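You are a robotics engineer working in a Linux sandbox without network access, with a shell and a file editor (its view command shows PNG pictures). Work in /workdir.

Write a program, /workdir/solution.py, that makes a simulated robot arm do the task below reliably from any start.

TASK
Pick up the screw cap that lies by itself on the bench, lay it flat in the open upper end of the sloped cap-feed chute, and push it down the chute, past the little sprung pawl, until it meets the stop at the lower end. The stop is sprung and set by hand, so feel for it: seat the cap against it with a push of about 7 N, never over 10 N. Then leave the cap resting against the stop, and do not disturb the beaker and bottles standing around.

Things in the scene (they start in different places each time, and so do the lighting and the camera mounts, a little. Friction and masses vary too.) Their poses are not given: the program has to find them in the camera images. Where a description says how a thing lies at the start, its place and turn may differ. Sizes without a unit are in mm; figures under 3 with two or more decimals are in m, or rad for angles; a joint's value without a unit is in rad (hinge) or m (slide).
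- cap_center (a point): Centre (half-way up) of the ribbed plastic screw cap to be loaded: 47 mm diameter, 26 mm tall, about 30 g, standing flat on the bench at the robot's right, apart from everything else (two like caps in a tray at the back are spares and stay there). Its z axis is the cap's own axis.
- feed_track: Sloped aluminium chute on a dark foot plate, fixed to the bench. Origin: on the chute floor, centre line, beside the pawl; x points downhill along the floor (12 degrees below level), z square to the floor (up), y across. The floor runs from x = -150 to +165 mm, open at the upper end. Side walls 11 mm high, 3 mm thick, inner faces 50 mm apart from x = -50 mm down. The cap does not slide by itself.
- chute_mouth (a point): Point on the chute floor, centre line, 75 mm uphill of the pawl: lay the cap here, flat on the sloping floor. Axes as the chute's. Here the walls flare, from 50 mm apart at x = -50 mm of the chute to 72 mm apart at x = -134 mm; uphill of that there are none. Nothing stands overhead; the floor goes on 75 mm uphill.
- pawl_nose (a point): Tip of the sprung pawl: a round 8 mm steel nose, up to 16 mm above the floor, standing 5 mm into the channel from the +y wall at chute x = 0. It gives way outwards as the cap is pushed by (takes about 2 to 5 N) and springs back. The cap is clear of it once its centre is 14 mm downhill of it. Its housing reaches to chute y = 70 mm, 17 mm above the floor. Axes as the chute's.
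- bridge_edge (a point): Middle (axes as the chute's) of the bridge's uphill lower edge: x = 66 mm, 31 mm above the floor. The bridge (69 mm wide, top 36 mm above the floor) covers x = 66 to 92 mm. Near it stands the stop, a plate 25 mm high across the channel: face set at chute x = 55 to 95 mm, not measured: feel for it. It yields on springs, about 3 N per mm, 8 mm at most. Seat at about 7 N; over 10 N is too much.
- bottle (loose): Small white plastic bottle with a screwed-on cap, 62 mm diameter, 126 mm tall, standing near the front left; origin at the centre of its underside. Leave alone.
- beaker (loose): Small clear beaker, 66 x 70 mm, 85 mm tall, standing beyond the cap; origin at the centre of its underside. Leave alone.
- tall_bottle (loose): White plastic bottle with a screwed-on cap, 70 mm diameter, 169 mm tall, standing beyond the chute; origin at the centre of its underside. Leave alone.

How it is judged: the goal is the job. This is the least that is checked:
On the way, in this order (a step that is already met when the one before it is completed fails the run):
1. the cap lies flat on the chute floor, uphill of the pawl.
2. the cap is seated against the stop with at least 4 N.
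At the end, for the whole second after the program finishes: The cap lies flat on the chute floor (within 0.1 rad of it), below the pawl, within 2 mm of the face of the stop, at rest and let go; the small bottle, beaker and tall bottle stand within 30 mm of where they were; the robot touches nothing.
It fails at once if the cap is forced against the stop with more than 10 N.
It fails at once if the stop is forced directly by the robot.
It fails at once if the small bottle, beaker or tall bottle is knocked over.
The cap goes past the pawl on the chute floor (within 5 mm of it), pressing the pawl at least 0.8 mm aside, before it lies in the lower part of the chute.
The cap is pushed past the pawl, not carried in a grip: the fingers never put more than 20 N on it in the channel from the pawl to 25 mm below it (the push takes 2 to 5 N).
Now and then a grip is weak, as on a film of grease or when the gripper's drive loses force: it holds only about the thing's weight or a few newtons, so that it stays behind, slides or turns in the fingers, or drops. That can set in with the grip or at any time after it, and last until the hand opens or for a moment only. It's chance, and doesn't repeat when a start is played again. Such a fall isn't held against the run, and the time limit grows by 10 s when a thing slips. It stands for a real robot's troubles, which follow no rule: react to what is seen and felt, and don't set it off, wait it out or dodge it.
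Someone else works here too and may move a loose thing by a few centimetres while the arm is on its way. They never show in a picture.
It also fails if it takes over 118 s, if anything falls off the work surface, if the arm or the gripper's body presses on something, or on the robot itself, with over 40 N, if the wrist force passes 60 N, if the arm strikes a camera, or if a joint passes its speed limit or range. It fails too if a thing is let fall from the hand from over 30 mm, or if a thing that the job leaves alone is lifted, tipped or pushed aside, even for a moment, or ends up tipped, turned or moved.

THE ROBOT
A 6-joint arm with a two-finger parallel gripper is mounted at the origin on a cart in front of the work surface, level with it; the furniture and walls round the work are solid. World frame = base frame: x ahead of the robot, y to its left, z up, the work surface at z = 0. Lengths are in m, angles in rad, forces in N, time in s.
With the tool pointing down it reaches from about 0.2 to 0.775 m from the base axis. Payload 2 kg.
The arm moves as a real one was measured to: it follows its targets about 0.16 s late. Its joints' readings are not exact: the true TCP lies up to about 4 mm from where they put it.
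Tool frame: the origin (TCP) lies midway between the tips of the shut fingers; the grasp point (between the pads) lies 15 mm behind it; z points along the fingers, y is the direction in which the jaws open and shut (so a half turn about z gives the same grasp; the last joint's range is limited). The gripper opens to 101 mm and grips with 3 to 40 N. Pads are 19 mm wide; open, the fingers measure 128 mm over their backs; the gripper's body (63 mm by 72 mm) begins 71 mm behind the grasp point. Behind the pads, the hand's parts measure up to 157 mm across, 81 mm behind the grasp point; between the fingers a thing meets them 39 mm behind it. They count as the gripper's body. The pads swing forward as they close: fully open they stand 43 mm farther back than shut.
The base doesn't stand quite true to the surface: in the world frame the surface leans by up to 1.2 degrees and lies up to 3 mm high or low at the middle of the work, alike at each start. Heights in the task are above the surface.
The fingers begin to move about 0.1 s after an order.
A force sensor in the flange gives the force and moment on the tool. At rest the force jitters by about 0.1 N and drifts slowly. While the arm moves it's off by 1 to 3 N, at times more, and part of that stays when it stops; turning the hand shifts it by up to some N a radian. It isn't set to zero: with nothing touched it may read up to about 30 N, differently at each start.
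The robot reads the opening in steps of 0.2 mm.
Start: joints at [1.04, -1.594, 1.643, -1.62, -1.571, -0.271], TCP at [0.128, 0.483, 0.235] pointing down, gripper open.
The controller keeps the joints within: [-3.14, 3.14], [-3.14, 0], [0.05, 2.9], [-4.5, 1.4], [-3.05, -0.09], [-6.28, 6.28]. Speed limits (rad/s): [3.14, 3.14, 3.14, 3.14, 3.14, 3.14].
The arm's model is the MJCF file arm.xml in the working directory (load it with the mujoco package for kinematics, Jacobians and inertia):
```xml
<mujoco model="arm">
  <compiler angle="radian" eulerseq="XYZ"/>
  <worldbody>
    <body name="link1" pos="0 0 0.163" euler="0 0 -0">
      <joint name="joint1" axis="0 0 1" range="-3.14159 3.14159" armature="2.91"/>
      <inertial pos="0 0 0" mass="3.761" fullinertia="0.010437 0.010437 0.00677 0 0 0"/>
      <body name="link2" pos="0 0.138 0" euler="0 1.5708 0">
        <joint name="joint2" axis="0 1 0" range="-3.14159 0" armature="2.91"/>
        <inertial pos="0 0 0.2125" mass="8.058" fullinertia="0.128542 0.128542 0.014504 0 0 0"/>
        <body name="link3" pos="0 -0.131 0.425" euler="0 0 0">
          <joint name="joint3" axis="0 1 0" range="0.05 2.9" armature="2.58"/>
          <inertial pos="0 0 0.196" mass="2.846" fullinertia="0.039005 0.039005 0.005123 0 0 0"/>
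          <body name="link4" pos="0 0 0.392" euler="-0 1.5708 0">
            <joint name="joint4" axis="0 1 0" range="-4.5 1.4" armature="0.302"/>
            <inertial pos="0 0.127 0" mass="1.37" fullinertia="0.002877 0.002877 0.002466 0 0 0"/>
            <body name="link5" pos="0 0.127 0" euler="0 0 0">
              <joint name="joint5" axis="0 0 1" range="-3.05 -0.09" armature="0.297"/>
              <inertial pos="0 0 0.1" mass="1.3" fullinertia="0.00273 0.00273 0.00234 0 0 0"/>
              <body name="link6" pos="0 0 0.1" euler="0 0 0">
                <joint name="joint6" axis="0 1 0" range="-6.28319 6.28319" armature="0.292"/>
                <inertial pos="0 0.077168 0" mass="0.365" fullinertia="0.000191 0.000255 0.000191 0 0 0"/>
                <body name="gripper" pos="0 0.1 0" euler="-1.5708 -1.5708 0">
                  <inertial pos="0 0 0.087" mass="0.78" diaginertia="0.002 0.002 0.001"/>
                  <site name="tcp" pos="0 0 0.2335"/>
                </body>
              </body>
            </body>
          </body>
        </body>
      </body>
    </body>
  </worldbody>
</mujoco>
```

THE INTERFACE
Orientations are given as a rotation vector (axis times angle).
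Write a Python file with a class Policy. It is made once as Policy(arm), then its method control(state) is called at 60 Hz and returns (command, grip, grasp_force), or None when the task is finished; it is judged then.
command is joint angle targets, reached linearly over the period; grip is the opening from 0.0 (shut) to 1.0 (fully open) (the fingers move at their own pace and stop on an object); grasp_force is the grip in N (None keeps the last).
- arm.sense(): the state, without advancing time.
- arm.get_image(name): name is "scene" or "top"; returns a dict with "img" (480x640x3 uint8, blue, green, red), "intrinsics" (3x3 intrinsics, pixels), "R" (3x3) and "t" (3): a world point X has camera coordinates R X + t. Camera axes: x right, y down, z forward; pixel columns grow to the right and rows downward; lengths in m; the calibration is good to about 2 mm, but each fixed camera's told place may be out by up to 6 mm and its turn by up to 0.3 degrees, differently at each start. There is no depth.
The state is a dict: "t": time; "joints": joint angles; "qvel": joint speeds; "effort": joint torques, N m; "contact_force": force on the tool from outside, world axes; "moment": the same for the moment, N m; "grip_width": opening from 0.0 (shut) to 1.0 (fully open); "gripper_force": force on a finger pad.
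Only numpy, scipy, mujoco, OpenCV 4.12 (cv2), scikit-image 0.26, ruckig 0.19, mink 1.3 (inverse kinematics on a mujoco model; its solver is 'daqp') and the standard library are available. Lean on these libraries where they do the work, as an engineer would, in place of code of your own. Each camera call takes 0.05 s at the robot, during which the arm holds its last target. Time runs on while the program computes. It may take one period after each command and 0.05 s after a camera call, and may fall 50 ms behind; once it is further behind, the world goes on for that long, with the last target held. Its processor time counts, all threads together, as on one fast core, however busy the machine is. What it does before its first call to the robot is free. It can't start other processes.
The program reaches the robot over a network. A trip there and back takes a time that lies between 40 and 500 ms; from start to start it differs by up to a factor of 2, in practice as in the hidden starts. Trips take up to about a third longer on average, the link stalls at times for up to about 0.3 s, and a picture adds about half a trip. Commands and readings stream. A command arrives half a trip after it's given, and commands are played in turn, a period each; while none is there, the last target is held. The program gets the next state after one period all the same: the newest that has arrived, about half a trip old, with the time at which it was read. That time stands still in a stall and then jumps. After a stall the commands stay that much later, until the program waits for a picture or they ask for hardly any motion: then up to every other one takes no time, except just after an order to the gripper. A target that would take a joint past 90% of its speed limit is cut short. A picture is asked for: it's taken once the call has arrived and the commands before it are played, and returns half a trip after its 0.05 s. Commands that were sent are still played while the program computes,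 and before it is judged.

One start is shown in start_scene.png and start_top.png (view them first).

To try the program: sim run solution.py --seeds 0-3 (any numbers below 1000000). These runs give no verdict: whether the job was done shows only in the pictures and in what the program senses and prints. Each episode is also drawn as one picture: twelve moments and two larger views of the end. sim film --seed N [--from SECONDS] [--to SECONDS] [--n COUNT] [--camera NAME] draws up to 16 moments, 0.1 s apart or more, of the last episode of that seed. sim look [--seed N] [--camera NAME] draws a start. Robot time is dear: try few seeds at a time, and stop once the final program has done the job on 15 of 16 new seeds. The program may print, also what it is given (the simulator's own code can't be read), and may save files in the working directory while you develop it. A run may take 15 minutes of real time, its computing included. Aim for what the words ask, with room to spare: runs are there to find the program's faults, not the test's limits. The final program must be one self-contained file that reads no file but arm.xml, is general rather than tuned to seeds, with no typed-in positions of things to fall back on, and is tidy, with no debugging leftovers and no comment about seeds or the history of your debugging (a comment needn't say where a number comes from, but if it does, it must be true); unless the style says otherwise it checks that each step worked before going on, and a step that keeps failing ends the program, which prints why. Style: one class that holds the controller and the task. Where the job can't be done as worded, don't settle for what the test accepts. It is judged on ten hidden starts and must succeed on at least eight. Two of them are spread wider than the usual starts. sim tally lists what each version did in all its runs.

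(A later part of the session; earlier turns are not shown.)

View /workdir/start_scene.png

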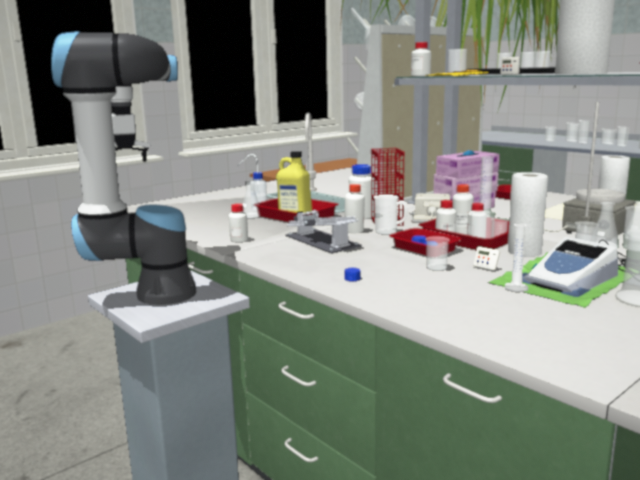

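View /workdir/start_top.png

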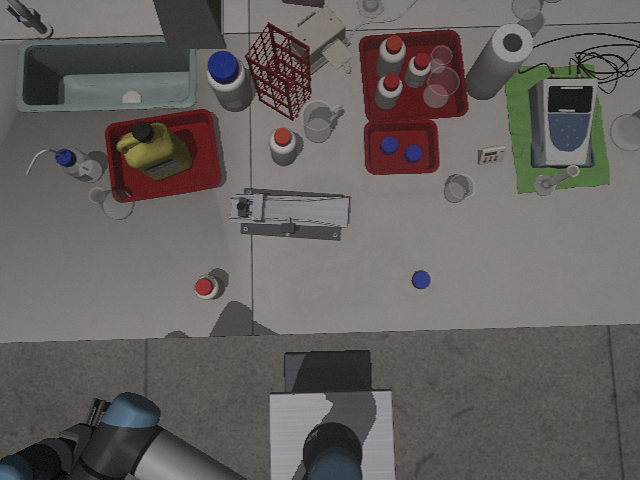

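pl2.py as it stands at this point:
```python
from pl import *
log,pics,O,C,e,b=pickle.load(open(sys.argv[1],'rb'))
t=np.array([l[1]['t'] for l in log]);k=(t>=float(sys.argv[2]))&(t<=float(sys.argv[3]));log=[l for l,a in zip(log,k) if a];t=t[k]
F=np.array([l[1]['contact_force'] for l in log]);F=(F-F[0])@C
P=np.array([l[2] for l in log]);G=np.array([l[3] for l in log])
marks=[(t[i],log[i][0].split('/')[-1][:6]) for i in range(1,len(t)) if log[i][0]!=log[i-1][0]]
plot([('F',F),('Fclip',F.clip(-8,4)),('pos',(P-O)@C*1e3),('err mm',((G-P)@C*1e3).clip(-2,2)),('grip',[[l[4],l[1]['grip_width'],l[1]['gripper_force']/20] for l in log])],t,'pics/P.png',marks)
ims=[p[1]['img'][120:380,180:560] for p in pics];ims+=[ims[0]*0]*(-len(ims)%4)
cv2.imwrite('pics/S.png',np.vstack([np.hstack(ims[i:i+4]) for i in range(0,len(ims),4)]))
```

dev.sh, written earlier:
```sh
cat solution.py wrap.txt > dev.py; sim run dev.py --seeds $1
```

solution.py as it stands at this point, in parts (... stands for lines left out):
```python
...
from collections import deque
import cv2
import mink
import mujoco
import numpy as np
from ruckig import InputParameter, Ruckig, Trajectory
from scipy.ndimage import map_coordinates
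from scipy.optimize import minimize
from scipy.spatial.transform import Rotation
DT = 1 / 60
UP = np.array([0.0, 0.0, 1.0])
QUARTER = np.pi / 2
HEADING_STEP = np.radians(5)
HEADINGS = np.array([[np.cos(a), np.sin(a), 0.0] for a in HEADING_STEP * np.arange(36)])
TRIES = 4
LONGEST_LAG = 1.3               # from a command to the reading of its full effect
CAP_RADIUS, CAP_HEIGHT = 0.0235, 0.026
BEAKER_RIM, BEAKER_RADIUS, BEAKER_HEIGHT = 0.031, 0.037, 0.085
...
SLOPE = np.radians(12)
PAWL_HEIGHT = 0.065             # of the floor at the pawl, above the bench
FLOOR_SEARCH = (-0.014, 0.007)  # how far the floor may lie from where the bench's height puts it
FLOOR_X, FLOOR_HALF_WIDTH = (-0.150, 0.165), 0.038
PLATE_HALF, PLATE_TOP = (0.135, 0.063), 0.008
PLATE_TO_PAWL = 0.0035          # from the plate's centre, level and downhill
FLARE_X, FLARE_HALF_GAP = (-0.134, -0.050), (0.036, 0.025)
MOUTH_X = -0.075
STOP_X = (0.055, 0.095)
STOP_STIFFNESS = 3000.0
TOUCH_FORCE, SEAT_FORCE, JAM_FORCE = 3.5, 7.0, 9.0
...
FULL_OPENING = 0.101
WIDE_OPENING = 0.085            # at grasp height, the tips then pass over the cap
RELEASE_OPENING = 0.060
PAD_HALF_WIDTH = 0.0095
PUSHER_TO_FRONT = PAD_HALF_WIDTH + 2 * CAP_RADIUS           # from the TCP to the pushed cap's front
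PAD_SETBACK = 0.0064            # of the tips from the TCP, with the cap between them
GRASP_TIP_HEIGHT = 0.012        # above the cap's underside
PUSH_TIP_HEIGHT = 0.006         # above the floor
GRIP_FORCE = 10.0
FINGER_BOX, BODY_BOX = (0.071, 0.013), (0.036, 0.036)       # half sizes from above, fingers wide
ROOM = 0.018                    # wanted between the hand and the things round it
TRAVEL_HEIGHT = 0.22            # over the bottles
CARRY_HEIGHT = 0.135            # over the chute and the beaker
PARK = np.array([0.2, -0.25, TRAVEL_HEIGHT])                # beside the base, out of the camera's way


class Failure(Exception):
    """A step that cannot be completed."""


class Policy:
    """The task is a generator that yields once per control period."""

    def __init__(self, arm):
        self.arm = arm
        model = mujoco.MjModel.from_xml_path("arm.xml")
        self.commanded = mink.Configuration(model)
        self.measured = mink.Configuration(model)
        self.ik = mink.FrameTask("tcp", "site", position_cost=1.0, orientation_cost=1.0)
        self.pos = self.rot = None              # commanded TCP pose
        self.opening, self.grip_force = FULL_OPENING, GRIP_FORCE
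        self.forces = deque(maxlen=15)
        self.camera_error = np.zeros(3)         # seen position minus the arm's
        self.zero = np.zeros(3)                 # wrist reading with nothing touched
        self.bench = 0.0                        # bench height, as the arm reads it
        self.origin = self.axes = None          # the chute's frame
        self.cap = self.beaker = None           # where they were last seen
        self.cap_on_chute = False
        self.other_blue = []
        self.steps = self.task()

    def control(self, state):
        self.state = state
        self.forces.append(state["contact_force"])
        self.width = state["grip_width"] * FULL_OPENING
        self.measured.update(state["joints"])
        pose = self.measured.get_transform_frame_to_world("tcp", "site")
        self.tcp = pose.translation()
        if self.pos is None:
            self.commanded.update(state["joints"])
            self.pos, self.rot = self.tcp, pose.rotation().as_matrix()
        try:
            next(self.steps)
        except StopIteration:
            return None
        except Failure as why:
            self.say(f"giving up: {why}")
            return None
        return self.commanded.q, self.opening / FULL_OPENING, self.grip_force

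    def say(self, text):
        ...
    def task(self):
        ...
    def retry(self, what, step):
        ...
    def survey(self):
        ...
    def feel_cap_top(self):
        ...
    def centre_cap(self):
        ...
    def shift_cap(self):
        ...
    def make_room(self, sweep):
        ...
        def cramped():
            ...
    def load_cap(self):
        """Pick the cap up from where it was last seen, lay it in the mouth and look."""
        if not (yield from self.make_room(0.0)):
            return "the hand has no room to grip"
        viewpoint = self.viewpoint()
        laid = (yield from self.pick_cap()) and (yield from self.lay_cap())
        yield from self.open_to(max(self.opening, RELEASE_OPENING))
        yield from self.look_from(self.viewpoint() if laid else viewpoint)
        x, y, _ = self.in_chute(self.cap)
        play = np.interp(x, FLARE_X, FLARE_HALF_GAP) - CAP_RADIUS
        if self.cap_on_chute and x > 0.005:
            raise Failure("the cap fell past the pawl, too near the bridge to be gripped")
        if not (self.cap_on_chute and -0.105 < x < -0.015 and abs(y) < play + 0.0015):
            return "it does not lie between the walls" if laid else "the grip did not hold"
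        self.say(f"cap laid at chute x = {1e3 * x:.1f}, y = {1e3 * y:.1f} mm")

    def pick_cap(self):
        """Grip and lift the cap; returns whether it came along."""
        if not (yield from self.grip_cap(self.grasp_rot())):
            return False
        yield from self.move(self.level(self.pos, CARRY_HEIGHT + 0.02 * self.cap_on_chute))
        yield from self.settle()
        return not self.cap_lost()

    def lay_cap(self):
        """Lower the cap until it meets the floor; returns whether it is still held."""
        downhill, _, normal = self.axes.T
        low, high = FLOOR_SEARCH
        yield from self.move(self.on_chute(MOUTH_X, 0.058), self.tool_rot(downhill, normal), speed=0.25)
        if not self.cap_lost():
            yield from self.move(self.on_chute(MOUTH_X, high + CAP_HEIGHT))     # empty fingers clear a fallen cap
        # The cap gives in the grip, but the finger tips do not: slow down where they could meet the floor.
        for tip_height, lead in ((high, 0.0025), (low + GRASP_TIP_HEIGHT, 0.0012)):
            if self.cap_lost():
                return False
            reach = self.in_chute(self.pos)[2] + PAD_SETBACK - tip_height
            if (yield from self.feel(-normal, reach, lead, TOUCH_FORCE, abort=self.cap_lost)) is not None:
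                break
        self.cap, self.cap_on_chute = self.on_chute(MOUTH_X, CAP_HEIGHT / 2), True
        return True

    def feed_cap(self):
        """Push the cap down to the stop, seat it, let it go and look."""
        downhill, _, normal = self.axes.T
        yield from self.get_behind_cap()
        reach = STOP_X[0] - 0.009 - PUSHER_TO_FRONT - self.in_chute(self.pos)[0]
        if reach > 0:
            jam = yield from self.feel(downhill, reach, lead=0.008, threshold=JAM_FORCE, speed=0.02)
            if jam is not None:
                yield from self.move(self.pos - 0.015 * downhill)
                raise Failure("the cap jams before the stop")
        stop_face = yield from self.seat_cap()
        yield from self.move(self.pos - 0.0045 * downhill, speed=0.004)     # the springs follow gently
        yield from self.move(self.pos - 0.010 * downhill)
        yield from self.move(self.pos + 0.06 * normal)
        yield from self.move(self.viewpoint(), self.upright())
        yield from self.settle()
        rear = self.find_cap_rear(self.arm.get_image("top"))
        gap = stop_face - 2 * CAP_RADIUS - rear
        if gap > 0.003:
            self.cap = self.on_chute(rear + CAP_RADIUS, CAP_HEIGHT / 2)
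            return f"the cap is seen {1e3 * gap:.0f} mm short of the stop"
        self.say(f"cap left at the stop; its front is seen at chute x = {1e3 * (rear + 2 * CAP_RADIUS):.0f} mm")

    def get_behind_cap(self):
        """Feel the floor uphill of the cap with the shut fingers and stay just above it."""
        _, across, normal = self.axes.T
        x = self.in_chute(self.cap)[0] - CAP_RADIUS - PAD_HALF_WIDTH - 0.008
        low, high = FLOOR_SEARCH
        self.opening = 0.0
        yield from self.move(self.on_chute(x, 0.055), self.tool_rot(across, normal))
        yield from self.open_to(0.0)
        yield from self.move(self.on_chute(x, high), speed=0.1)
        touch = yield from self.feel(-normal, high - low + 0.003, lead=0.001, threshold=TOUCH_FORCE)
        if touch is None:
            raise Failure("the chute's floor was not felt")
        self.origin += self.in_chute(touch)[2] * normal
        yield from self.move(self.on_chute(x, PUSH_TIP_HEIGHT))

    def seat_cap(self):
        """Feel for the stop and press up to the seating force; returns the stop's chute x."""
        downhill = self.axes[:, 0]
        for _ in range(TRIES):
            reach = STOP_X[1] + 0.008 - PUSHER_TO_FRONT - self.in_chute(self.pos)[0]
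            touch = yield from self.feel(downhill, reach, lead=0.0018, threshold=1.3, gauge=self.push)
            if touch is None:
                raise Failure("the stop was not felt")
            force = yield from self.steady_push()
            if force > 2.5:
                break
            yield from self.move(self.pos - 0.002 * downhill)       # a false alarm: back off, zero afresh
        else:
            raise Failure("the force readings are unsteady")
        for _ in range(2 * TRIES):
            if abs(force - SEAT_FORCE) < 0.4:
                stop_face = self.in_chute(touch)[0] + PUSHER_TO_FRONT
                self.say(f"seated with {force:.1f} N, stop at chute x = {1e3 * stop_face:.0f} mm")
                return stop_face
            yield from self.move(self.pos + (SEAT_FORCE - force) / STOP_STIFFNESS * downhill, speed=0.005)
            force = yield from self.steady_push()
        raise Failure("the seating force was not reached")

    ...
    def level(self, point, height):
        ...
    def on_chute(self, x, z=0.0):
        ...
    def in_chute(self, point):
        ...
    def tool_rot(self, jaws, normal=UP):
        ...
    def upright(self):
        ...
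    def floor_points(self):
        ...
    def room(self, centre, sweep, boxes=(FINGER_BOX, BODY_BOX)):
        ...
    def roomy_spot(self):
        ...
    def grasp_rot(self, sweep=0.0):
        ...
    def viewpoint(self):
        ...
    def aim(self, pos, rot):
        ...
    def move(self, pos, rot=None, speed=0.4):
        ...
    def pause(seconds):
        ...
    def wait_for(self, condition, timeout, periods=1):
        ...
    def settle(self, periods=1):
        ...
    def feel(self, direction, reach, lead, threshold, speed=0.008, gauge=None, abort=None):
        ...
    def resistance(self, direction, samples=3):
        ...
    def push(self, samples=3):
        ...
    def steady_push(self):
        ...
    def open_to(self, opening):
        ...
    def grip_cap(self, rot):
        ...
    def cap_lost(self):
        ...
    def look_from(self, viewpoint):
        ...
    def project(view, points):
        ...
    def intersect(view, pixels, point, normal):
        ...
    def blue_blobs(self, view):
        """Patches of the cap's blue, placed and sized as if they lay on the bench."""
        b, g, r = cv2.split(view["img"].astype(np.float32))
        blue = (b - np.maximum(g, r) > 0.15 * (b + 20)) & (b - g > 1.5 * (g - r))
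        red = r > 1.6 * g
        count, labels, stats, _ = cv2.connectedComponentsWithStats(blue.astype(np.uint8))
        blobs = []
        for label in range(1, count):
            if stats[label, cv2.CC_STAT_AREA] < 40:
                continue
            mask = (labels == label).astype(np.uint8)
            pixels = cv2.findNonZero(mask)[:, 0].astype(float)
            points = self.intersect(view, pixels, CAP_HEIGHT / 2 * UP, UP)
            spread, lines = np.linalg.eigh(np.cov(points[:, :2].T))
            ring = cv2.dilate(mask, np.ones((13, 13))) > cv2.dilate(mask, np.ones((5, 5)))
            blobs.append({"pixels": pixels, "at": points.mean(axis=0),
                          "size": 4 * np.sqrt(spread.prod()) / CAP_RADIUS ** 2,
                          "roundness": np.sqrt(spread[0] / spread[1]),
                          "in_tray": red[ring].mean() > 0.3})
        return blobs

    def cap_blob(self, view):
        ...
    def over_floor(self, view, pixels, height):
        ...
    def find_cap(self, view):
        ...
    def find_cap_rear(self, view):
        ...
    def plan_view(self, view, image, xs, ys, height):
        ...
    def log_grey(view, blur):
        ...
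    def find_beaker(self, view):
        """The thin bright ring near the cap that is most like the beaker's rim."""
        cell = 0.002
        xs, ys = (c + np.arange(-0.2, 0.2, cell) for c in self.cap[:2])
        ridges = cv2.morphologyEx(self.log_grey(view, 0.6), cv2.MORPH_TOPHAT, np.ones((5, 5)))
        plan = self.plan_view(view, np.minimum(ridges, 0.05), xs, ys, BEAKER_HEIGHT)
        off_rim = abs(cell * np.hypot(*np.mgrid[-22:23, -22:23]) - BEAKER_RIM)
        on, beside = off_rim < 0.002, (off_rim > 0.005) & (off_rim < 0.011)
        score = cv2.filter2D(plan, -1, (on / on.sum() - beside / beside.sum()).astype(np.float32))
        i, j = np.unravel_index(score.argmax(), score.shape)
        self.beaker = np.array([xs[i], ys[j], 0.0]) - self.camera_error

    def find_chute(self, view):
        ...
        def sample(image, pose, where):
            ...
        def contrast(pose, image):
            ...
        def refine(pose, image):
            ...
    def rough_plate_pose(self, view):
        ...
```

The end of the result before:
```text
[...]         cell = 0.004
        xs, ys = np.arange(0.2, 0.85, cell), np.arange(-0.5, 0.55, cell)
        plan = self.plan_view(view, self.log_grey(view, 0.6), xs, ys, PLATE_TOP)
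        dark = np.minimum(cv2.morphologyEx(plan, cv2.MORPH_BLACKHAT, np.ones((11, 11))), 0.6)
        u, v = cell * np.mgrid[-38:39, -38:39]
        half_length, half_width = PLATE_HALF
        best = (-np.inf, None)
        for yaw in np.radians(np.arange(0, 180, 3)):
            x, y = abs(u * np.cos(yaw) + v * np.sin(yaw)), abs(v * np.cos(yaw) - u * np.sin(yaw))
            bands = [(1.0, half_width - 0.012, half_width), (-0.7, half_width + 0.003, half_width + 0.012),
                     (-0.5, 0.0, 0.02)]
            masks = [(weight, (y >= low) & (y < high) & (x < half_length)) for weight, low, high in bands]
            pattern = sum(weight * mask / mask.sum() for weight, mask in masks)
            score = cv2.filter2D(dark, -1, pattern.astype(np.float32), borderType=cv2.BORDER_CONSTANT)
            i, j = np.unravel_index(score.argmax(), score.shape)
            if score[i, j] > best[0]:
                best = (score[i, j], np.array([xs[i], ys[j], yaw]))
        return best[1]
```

```bash
cd /workdir; cat > e7.py <<'E'
exec(open('ed.py').read())
rep('''class Failure(Exception):
    """A step that cannot be completed."""


''','')
rep("Failure","RuntimeError")
rep('"""The task is a generator that yields once per control period."""','"""The task is a generator that yields once per control period; a RuntimeError ends it."""')
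rep("abs(y) < play + 0.0015","abs(y) < play")
rep("spread, lines = np.linalg.eigh(","spread = np.linalg.eigvalsh(")
rep("self.opening, self.grip_force = FULL_OPENING, GRIP_FORCE","self.opening = FULL_OPENING")
rep("self.grip_force","GRIP_FORCE")
rep('''        self.beaker = np.array([xs[i], ys[j], 0.0]) - self.camera_error''','''        if self.beaker is None or score[i, j] > 0.017:      # a faint match does not overrule an earlier one
            self.beaker = np.array([xs[i], ys[j], 0.0]) - self.camera_error''')
rep('''CAP_HEIGHT / 2), True
        return True''','''CAP_HEIGHT / 2), True
        return not self.cap_lost()''')
rep("Grip and lift the cap;","Grip and lift the cap;")
open('solution.py','w').write(s)
E
python e7.py; md5sum solution.py; sim run solution.py --seeds 2000-2007
```

```text
682eede494c5c8d4291009b0588f5bf2  solution.py
seed 2000: ran (81.3 s, 0.14 s of it while the program computed)
  peaks (forces smoothed over 0.04 s; joint_speed as a share of its limit): {'wrist_N': 19.16, 'joint_speed': 0.55}; upsets: ['cap was moved 18 mm at 3.1 s']
  printed:
    [  0.0 s] cap at [ 0.438 -0.299], pawl at [0.473 0.096]
    [ 11.8 s] bench at z = 8.2 mm
    [ 20.4 s] camera error [1.7 2.2] mm
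    [ 39.1 s] cap laid at chute x = -73.9, y = -1.1 mm
    [ 75.2 s] seated with 6.8 N, stop at chute x = 79 mm
    [ 79.2 s] cap left at the stop; its front is seen at chute x = 84 mm
seed 2001: ran (86.57 s, 0.14 s of it while the program computed)
  peaks (forces smoothed over 0.04 s; joint_speed as a share of its limit): {'wrist_N': 18.3, 'joint_speed': 0.71}
  printed:
    [  0.0 s] cap at [ 0.543 -0.352], pawl at [0.461 0.083]
    [ 10.7 s] bench at z = 11.0 mm
    [ 10.7 s] moving the cap clear of its neighbours
    [ 26.0 s] camera error [0.8 4.4] mm
    [ 46.4 s] cap laid at chute x = -74.5, y = -0.4 mm
    [ 80.5 s] seated with 6.6 N, stop at chute x = 70 mm
    [ 84.5 s] cap left at the stop; its front is seen at chute x = 74 mm
seed 2002: ran (94.49 s, 0.12 s of it while the program computed)
  peaks (forces smoothed over 0.04 s; joint_speed as a share of its limit): {'wrist_N': 26.01, 'joint_speed': 0.69}
  printed:
    [  0.0 s] cap at [ 0.376 -0.256], pawl at [0.592 0.127]
    [ 14.0 s] bench at z = 5.8 mm
    [ 23.1 s] camera error [1.7 5.2] mm
    [ 30.2 s] laying the cap in the chute: the grip did not hold
    [ 48.6 s] cap laid at chute x = -74.6, y = -0.5 mm
    [ 88.0 s] seated with 6.6 N, stop at chute x = 79 mm
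    [ 92.0 s] cap left at the stop; its front is seen at chute x = 81 mm
seed 2003: ran (91.88 s, 0.12 s of it while the program computed)
  peaks (forces smoothed over 0.04 s; joint_speed as a share of its limit): {'wrist_N': 19.1, 'joint_speed': 0.57}
  printed:
    [  0.0 s] cap at [ 0.531 -0.367], pawl at [0.431 0.056]
    [ 11.0 s] bench at z = 11.0 mm
    [ 19.9 s] camera error [-4.  -2.3] mm
    [ 40.6 s] cap laid at chute x = -74.2, y = -0.5 mm
    [ 85.7 s] seated with 6.9 N, stop at chute x = 91 mm
    [ 89.7 s] cap left at the stop; its front is seen at chute x = 95 mm
seed 2004: ran (66.78 s, 0.12 s of it while the program computed)
  peaks (forces smoothed over 0.04 s; joint_speed as a share of its limit): {'wrist_N': 20.33, 'joint_speed': 0.71}; upsets: ['cap was moved 35 mm at 3.2 s']
  printed:
    [  0.0 s] cap at [ 0.508 -0.34 ], pawl at [0.635 0.052]
    [ 10.9 s] bench at z = 9.3 mm
    [ 18.8 s] camera error [1.7 0.4] mm
    [ 34.4 s] cap laid at chute x = -25.8, y = -1.4 mm
    [ 61.1 s] seated with 6.9 N, stop at chute x = 73 mm
    [ 64.8 s] cap left at the stop; its front is seen at chute x = 77 mm
seed 2005: ran (67.33 s, 0.12 s of it while the program computed)
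  peaks (forces smoothed over 0.04 s; joint_speed as a share of its limit): {'wrist_N': 22.8, 'joint_speed': 0.57}; upsets: ['cap was moved 27 mm at 4.1 s']
  printed:
    [  0.0 s] cap at [ 0.407 -0.231], pawl at [0.519 0.089]
    [ 11.7 s] bench at z = 6.6 mm
    [ 19.8 s] camera error [1.7 2.7] mm
    [ 36.3 s] cap laid at chute x = -75.1, y = -1.5 mm
    [ 61.4 s] seated with 6.8 N, stop at chute x = 53 mm
    [ 65.3 s] cap left at the stop; its front is seen at chute x = 55 mm
seed 2006: ran (90.64 s, 0.17 s of it while the program computed)
  peaks (forces smoothed over 0.04 s; joint_speed as a share of its limit): {'wrist_N': 20.39, 'joint_speed': 0.59}; upsets: ['cap was moved 24 mm at 3.6 s']
  printed:
    [  0.0 s] cap at [ 0.564 -0.315], pawl at [0.616 0.013]
    [ 12.2 s] bench at z = 10.6 mm
    [ 12.2 s] moving the cap clear of its neighbours
    [ 28.2 s] camera error [ 8.6 -1.1] mm
    [ 47.7 s] cap laid at chute x = -74.5, y = -1.2 mm
    [ 84.2 s] seated with 6.8 N, stop at chute x = 64 mm
    [ 88.4 s] cap left at the stop; its front is seen at chute x = 69 mm
seed 2007: ran (64.87 s, 0.14 s of it while the program computed)
  peaks (forces smoothed over 0.04 s; joint_speed as a share of its limit): {'wrist_N': 24.37, 'joint_speed': 0.69}; upsets: ['cap was moved 34 mm at 3.0 s']
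  printed:
    [  0.0 s] cap at [ 0.377 -0.311], pawl at [ 0.56  -0.036]
    [ 10.5 s] bench at z = 7.8 mm
    [ 18.4 s] camera error [1.6 1.3] mm
    [ 33.5 s] cap laid at chute x = -74.5, y = -1.4 mm
    [ 59.1 s] seated with 6.8 N, stop at chute x = 64 mm
    [ 62.9 s] cap left at the stop; its front is seen at chute x = 66 mm
seed 2000 drawn, picture: /workdir/pics/film_33_2000.png
seed 2001 drawn, picture: /workdir/pics/film_33_2001.png
seed 2002 drawn, picture: /workdir/pics/film_33_2002.png
seed 2003 drawn, picture: /workdir/pics/film_33_2003.png
seed 2004 drawn, picture: /workdir/pics/film_33_2004.png
seed 2005 drawn, picture: /workdir/pics/film_33_2005.png
seed 2006 drawn, picture: /workdir/pics/film_33_2006.png
seed 2007 drawn, picture: /workdir/pics/film_33_2007.png
8 run
```

```bash
cd /workdir; sim film --seed 2004 --from 30.5 --to 35 --n 16 --camera scene; sh dev.sh 2004 | tee out.txt; python pl2.py $(grep -o 'data/e.*pkl' out.txt) 29 37; ls -t pics | head
```

View /workdir/pics/P.png

```text
picture: /workdir/pics/part_1_2004.png
seed 2004: ran (66.78 s, 0.12 s of it while the program computed)
  peaks (forces smoothed over 0.04 s; joint_speed as a share of its limit): {'wrist_N': 20.33, 'joint_speed': 0.71}; upsets: ['cap was moved 35 mm at 3.2 s']
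  printed:
    [  0.0 s] cap at [ 0.508 -0.34 ], pawl at [0.635 0.052]
    [ 10.9 s] bench at z = 9.3 mm
    [ 18.8 s] camera error [1.7 0.4] mm
    [ 34.4 s] cap laid at chute x = -25.8, y = -1.4 mm
    [ 61.1 s] seated with 6.9 N, stop at chute x = 73 mm
    [ 64.8 s] cap left at the stop; its front is seen at chute x = 77 mm
    data/e0476.pkl
seed 2004 drawn, picture: /workdir/pics/film_34_2004.png
1 run
S.png
P.png
film_34_2004.png
part_1_2004.png
film_33_2007.png
film_33_2006.png
film_33_2005.png
film_33_2004.png
film_33_2003.png
film_33_2002.png
```

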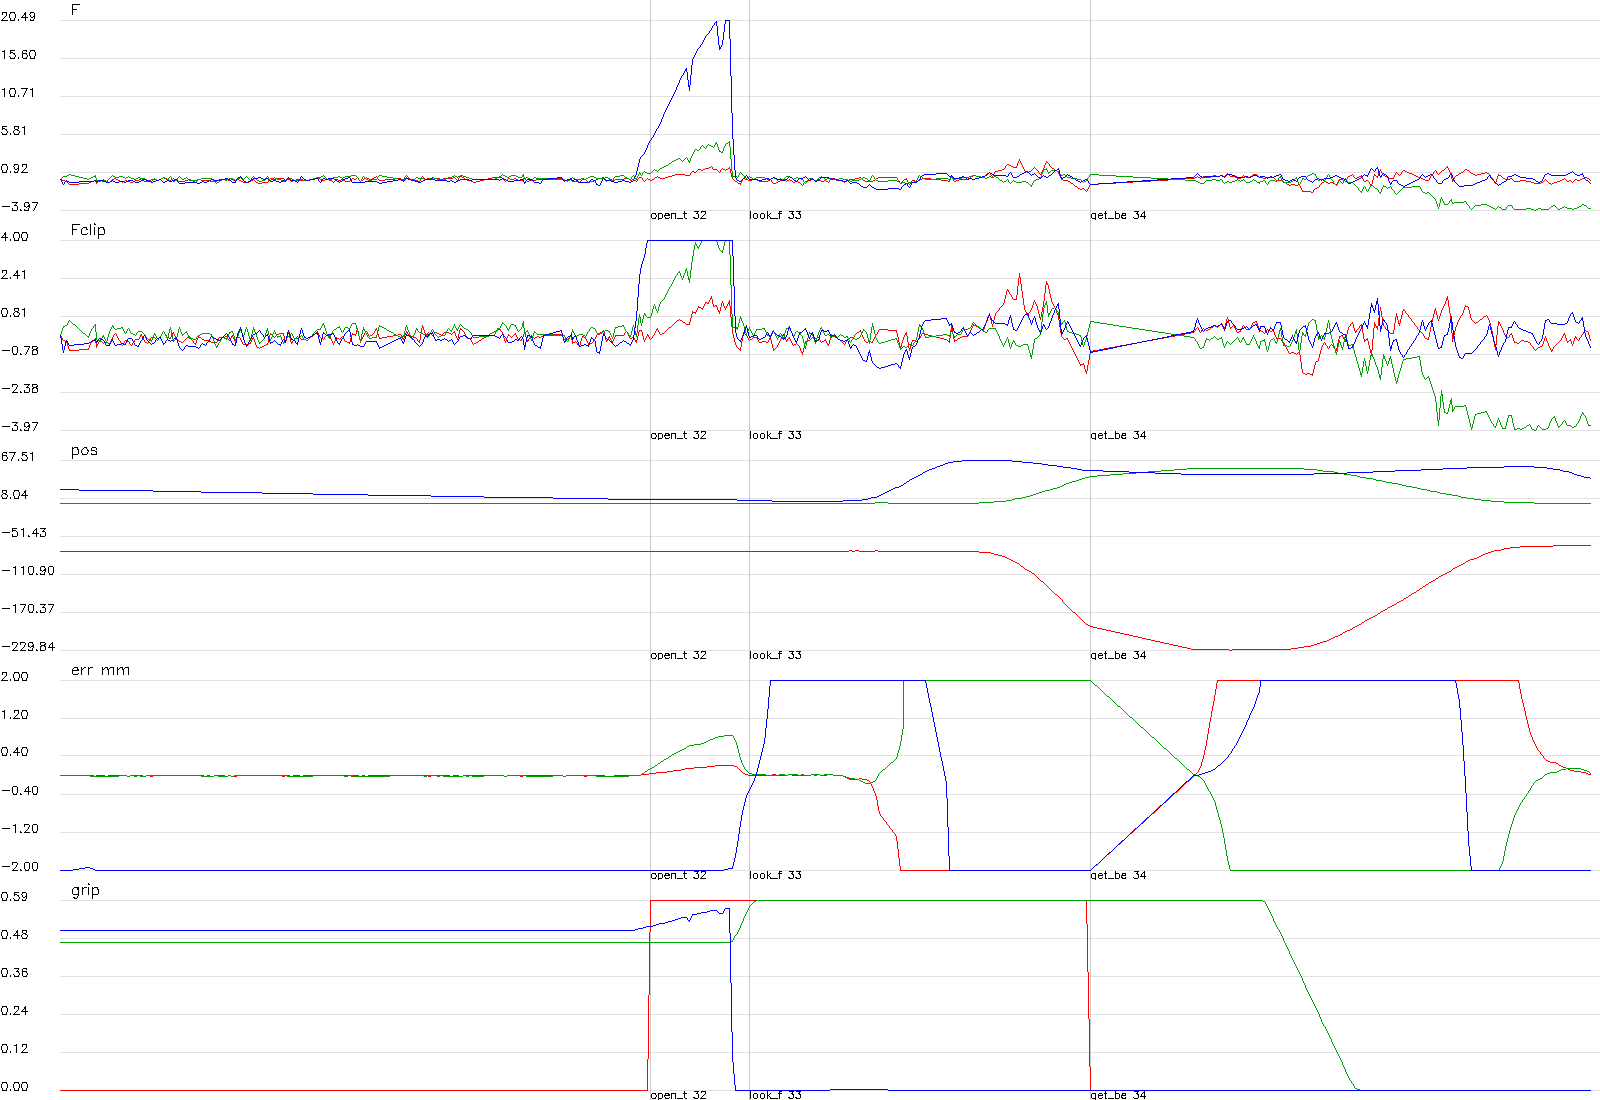

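```bash
cd /workdir; cat > e8.py <<'E'
exec(open('ed.py').read())
rep('''        play = np.interp(x, FLARE_X, FLARE_HALF_GAP) - CAP_RADIUS
''','''        play, lowest = np.interp(x, FLARE_X, FLARE_HALF_GAP) - CAP_RADIUS, -0.015
        if laid:                                # on a slick floor it may run on as far as the pawl
            play, lowest = max(play, 0.004), -0.002
''')
rep("-0.105 < x < -0.015 and","-0.105 < x < lowest and")
rep("lead=0.001, threshold","lead=0.0013, threshold")
rep("GRASP_TIP_HEIGHT, 0.0012)","GRASP_TIP_HEIGHT, 0.0013)")
rep("lead=0.0018","lead=0.0022")
rep("lead=0.008","lead=0.010")
open('solution.py','w').write(s)
E
python e8.py; md5sum solution.py; sim run solution.py --seeds 3000-3007
```

```bash
cd /workdir; sim run solution.py --seeds 3008-3015
```

```text
b3411421d166f18075ed620ac2427b03  solution.py
seed 3000: ran (73.66 s, 0.07 s of it while the program computed)
  peaks (forces smoothed over 0.04 s; joint_speed as a share of its limit): {'wrist_N': 23.98, 'joint_speed': 0.77}; upsets: ['cap was moved 17 mm at 3.3 s']
  printed:
    [  0.0 s] cap at [ 0.349 -0.234], pawl at [ 0.499 -0.062]
    [ 14.4 s] bench at z = 4.8 mm
    [ 23.5 s] camera error [-1.3  4. ] mm
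    [ 41.5 s] cap laid at chute x = -68.0, y = -1.3 mm
    [ 67.5 s] seated with 6.8 N, stop at chute x = 62 mm
    [ 71.4 s] cap left at the stop; its front is seen at chute x = 64 mm
seed 3001: ran (61.85 s, 0.16 s of it while the program computed)
  peaks (forces smoothed over 0.04 s; joint_speed as a share of its limit): {'wrist_N': 22.81, 'joint_speed': 0.68}
  printed:
    [  0.0 s] cap at [ 0.414 -0.202], pawl at [0.634 0.078]
    [ 11.7 s] bench at z = 5.6 mm
    [ 19.7 s] camera error [-0.2 -2.3] mm
    [ 34.9 s] cap laid at chute x = -75.0, y = -1.3 mm
    [ 55.9 s] seated with 6.7 N, stop at chute x = 56 mm
    [ 59.8 s] cap left at the stop; its front is seen at chute x = 57 mm
seed 3002: ran (62.28 s, 0.11 s of it while the program computed)
  peaks (forces smoothed over 0.04 s; joint_speed as a share of its limit): {'wrist_N': 17.72, 'joint_speed': 0.74}
  printed:
    [  0.0 s] cap at [ 0.5  -0.16], pawl at [0.524 0.145]
    [ 12.0 s] bench at z = 6.5 mm
    [ 20.1 s] camera error [-1.1  2.6] mm
    [ 35.8 s] cap laid at chute x = -13.6, y = -1.3 mm
    [ 56.5 s] seated with 6.7 N, stop at chute x = 59 mm
    [ 60.3 s] cap left at the stop; its front is seen at chute x = 60 mm
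seed 3003: ran (70.24 s, 0.11 s of it while the program computed)
  peaks (forces smoothed over 0.04 s; joint_speed as a share of its limit): {'wrist_N': 16.06, 'joint_speed': 0.59}
  printed:
    [  0.0 s] cap at [ 0.566 -0.248], pawl at [0.568 0.165]
    [ 10.4 s] bench at z = 9.4 mm
    [ 10.4 s] moving the cap clear of its neighbours
    [ 25.1 s] camera error [ 2.3 -1.8] mm
    [ 40.7 s] cap laid at chute x = -74.1, y = -1.1 mm
    [ 64.5 s] seated with 6.7 N, stop at chute x = 60 mm
    [ 68.3 s] cap left at the stop; its front is seen at chute x = 62 mm
seed 3004: ran (60.82 s, 0.12 s of it while the program computed)
  peaks (forces smoothed over 0.04 s; joint_speed as a share of its limit): {'wrist_N': 13.82, 'joint_speed': 0.7}
  printed:
    [  0.0 s] cap at [ 0.528 -0.355], pawl at [0.661 0.08 ]
    [ 10.2 s] bench at z = 10.7 mm
    [ 18.2 s] camera error [3.  2.3] mm
    [ 34.5 s] cap laid at chute x = -12.7, y = -1.7 mm
    [ 55.1 s] seated with 6.6 N, stop at chute x = 63 mm
    [ 58.8 s] cap left at the stop; its front is seen at chute x = 65 mm
seed 3005: ran (69.78 s, 0.08 s of it while the program computed)
  peaks (forces smoothed over 0.04 s; joint_speed as a share of its limit): {'wrist_N': 22.56, 'joint_speed': 0.56}; upsets: ['cap was moved 35 mm at 3.9 s']
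  printed:
    [  0.0 s] cap at [ 0.435 -0.25 ], pawl at [0.605 0.092]
    [ 11.1 s] bench at z = 7.5 mm
    [ 18.9 s] camera error [-0.6 -7. ] mm
    [ 34.6 s] cap laid at chute x = -75.3, y = -1.7 mm
    [ 63.9 s] seated with 6.8 N, stop at chute x = 86 mm
    [ 67.8 s] cap left at the stop; its front is seen at chute x = 87 mm
seed 3006: ran (66.21 s, 0.16 s of it while the program computed)
  peaks (forces smoothed over 0.04 s; joint_speed as a share of its limit): {'wrist_N': 14.7, 'joint_speed': 0.69}; upsets: ['cap was moved 27 mm at 4.2 s']
  printed:
    [  0.0 s] cap at [ 0.573 -0.219], pawl at [0.602 0.053]
    [ 11.4 s] bench at z = 9.2 mm
    [ 19.6 s] camera error [-0.5 -1.2] mm
    [ 36.6 s] cap laid at chute x = -74.1, y = -0.4 mm
    [ 60.1 s] seated with 6.7 N, stop at chute x = 58 mm
    [ 64.1 s] cap left at the stop; its front is seen at chute x = 61 mm
seed 3007: ran (70.53 s, 0.12 s of it while the program computed)
  peaks (forces smoothed over 0.04 s; joint_speed as a share of its limit): {'wrist_N': 18.5, 'joint_speed': 0.61}; upsets: ['cap was moved 22 mm at 4.6 s']
  printed:
    [  0.0 s] cap at [ 0.376 -0.427], pawl at [0.547 0.082]
    [ 11.5 s] bench at z = 9.2 mm
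    [ 19.9 s] camera error [1.9 0.6] mm
    [ 37.7 s] cap laid at chute x = -75.9, y = -1.3 mm
    [ 64.5 s] seated with 6.7 N, stop at chute x = 69 mm
    [ 68.5 s] cap left at the stop; its front is seen at chute x = 70 mm
seed 3000 drawn, picture: /workdir/pics/film_42_3000.png
seed 3001 drawn, picture: /workdir/pics/film_42_3001.png
seed 3002 drawn, picture: /workdir/pics/film_42_3002.png
seed 3003 drawn, picture: /workdir/pics/film_42_3003.png
seed 3004 drawn, picture: /workdir/pics/film_42_3004.png
seed 3005 drawn, picture: /workdir/pics/film_42_3005.png
seed 3006 drawn, picture: /workdir/pics/film_42_3006.png
seed 3007 drawn, picture: /workdir/pics/film_42_3007.png
8 run
```

```text
seed 3008: ran (69.93 s, 0.08 s of it while the program computed)
  peaks (forces smoothed over 0.04 s; joint_speed as a share of its limit): {'wrist_N': 17.71, 'joint_speed': 0.58}; upsets: ['cap was moved 26 mm at 3.4 s']
  printed:
    [  0.0 s] cap at [ 0.605 -0.37 ], pawl at [0.555 0.043]
    [  9.9 s] bench at z = 12.0 mm
    [  9.9 s] moving the cap clear of its neighbours
    [ 24.2 s] camera error [ 6.  -7.5] mm
    [ 41.7 s] cap laid at chute x = -67.7, y = -0.1 mm
    [ 64.2 s] seated with 6.7 N, stop at chute x = 55 mm
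    [ 68.0 s] cap left at the stop; its front is seen at chute x = 59 mm
seed 3009: ran (77.49 s, 0.12 s of it while the program computed)
  peaks (forces smoothed over 0.04 s; joint_speed as a share of its limit): {'wrist_N': 13.81, 'joint_speed': 0.57}; upsets: ['cap was moved 21 mm at 3.3 s']
  printed:
    [  0.0 s] cap at [ 0.568 -0.284], pawl at [0.574 0.092]
    [ 10.7 s] bench at z = 10.2 mm
    [ 10.7 s] moving the cap clear of its neighbours
    [ 25.6 s] camera error [-4.6 -5.1] mm
    [ 48.5 s] cap laid at chute x = -12.2, y = -1.0 mm
    [ 71.7 s] seated with 6.8 N, stop at chute x = 63 mm
    [ 75.4 s] cap left at the stop; its front is seen at chute x = 68 mm
seed 3010: ran (73.37 s, 0.12 s of it while the program computed)
  peaks (forces smoothed over 0.04 s; joint_speed as a share of its limit): {'wrist_N': 17.25, 'joint_speed': 0.69}; upsets: ['cap was moved 18 mm at 3.4 s']
  printed:
    [  0.0 s] cap at [ 0.463 -0.308], pawl at [0.625 0.088]
    [ 11.8 s] bench at z = 8.9 mm
    [ 20.1 s] camera error [-1.6  1.1] mm
    [ 38.5 s] cap laid at chute x = -72.6, y = 0.0 mm
    [ 67.2 s] seated with 6.8 N, stop at chute x = 69 mm
    [ 71.1 s] cap left at the stop; its front is seen at chute x = 74 mm
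seed 3011: ran (86.26 s, 0.18 s of it while the program computed)
  peaks (forces smoothed over 0.04 s; joint_speed as a share of its limit): {'wrist_N': 22.08, 'joint_speed': 0.72}; upsets: ['cap was moved 27 mm at 3.5 s']
  printed:
    [  0.0 s] cap at [ 0.359 -0.402], pawl at [0.503 0.035]
    [ 12.2 s] bench at z = 8.1 mm
    [ 20.7 s] camera error [-8.  -5.8] mm
    [ 27.3 s] laying the cap in the chute: the grip did not hold
    [ 33.9 s] laying the cap in the chute: the grip did not hold
    [ 51.8 s] cap laid at chute x = -68.1, y = -3.4 mm
    [ 80.0 s] seated with 6.7 N, stop at chute x = 71 mm
    [ 84.0 s] cap left at the stop; its front is seen at chute x = 75 mm
seed 3012: ran (77.56 s, 0.21 s of it while the program computed)
  peaks (forces smoothed over 0.04 s; joint_speed as a share of its limit): {'wrist_N': 21.69, 'joint_speed': 0.72}
  printed:
    [  0.0 s] cap at [ 0.375 -0.395], pawl at [0.475 0.017]
    [ 12.1 s] bench at z = 8.6 mm
    [ 20.4 s] camera error [-2.7 -4.7] mm
    [ 38.7 s] cap laid at chute x = -73.7, y = -2.3 mm
    [ 71.5 s] seated with 6.7 N, stop at chute x = 81 mm
    [ 75.4 s] cap left at the stop; its front is seen at chute x = 86 mm
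seed 3013: ran (82.24 s, 0.11 s of it while the program computed)
  peaks (forces smoothed over 0.04 s; joint_speed as a share of its limit): {'wrist_N': 20.88, 'joint_speed': 0.62}
  printed:
    [  0.0 s] cap at [ 0.465 -0.381], pawl at [0.45  0.064]
    [ 12.1 s] bench at z = 10.0 mm
    [ 20.7 s] camera error [5.2 0.7] mm
    [ 42.2 s] cap laid at chute x = -73.2, y = -0.1 mm
    [ 76.0 s] seated with 6.9 N, stop at chute x = 77 mm
    [ 80.0 s] cap left at the stop; its front is seen at chute x = 82 mm
seed 3014: ran (69.49 s, 0.24 s of it while the program computed)
  peaks (forces smoothed over 0.04 s; joint_speed as a share of its limit): {'wrist_N': 22.59, 'joint_speed': 0.68}; upsets: ['cap was moved 22 mm at 3.5 s']
  printed:
    [  0.0 s] cap at [ 0.438 -0.294], pawl at [ 0.509 -0.095]
    [ 12.2 s] bench at z = 7.9 mm
    [ 20.7 s] camera error [-1.3 10.4] mm
    [ 37.7 s] cap laid at chute x = -76.1, y = -0.9 mm
    [ 63.3 s] seated with 6.8 N, stop at chute x = 60 mm
    [ 67.3 s] cap left at the stop; its front is seen at chute x = 61 mm
seed 3015: ran (76.9 s, 0.12 s of it while the program computed)
  peaks (forces smoothed over 0.04 s; joint_speed as a share of its limit): {'wrist_N': 18.26, 'joint_speed': 0.58}; upsets: ['cap was moved 17 mm at 3.1 s']
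  printed:
    [  0.0 s] cap at [ 0.5   -0.284], pawl at [0.506 0.094]
    [ 11.1 s] bench at z = 8.5 mm
    [ 19.1 s] camera error [-6.6  4.6] mm
    [ 25.4 s] laying the cap in the chute: the grip did not hold
    [ 42.6 s] cap laid at chute x = -56.2, y = -1.3 mm
    [ 70.9 s] seated with 6.8 N, stop at chute x = 77 mm
    [ 74.8 s] cap left at the stop; its front is seen at chute x = 81 mm
seed 3008 drawn, picture: /workdir/pics/film_50_3008.png
seed 3009 drawn, picture: /workdir/pics/film_50_3009.png
seed 3010 drawn, picture: /workdir/pics/film_50_3010.png
seed 3011 drawn, picture: /workdir/pics/film_50_3011.png
seed 3012 drawn, picture: /workdir/pics/film_50_3012.png
seed 3013 drawn, picture: /workdir/pics/film_50_3013.png
seed 3014 drawn, picture: /workdir/pics/film_50_3014.png
seed 3015 drawn, picture: /workdir/pics/film_50_3015.png
8 run
```

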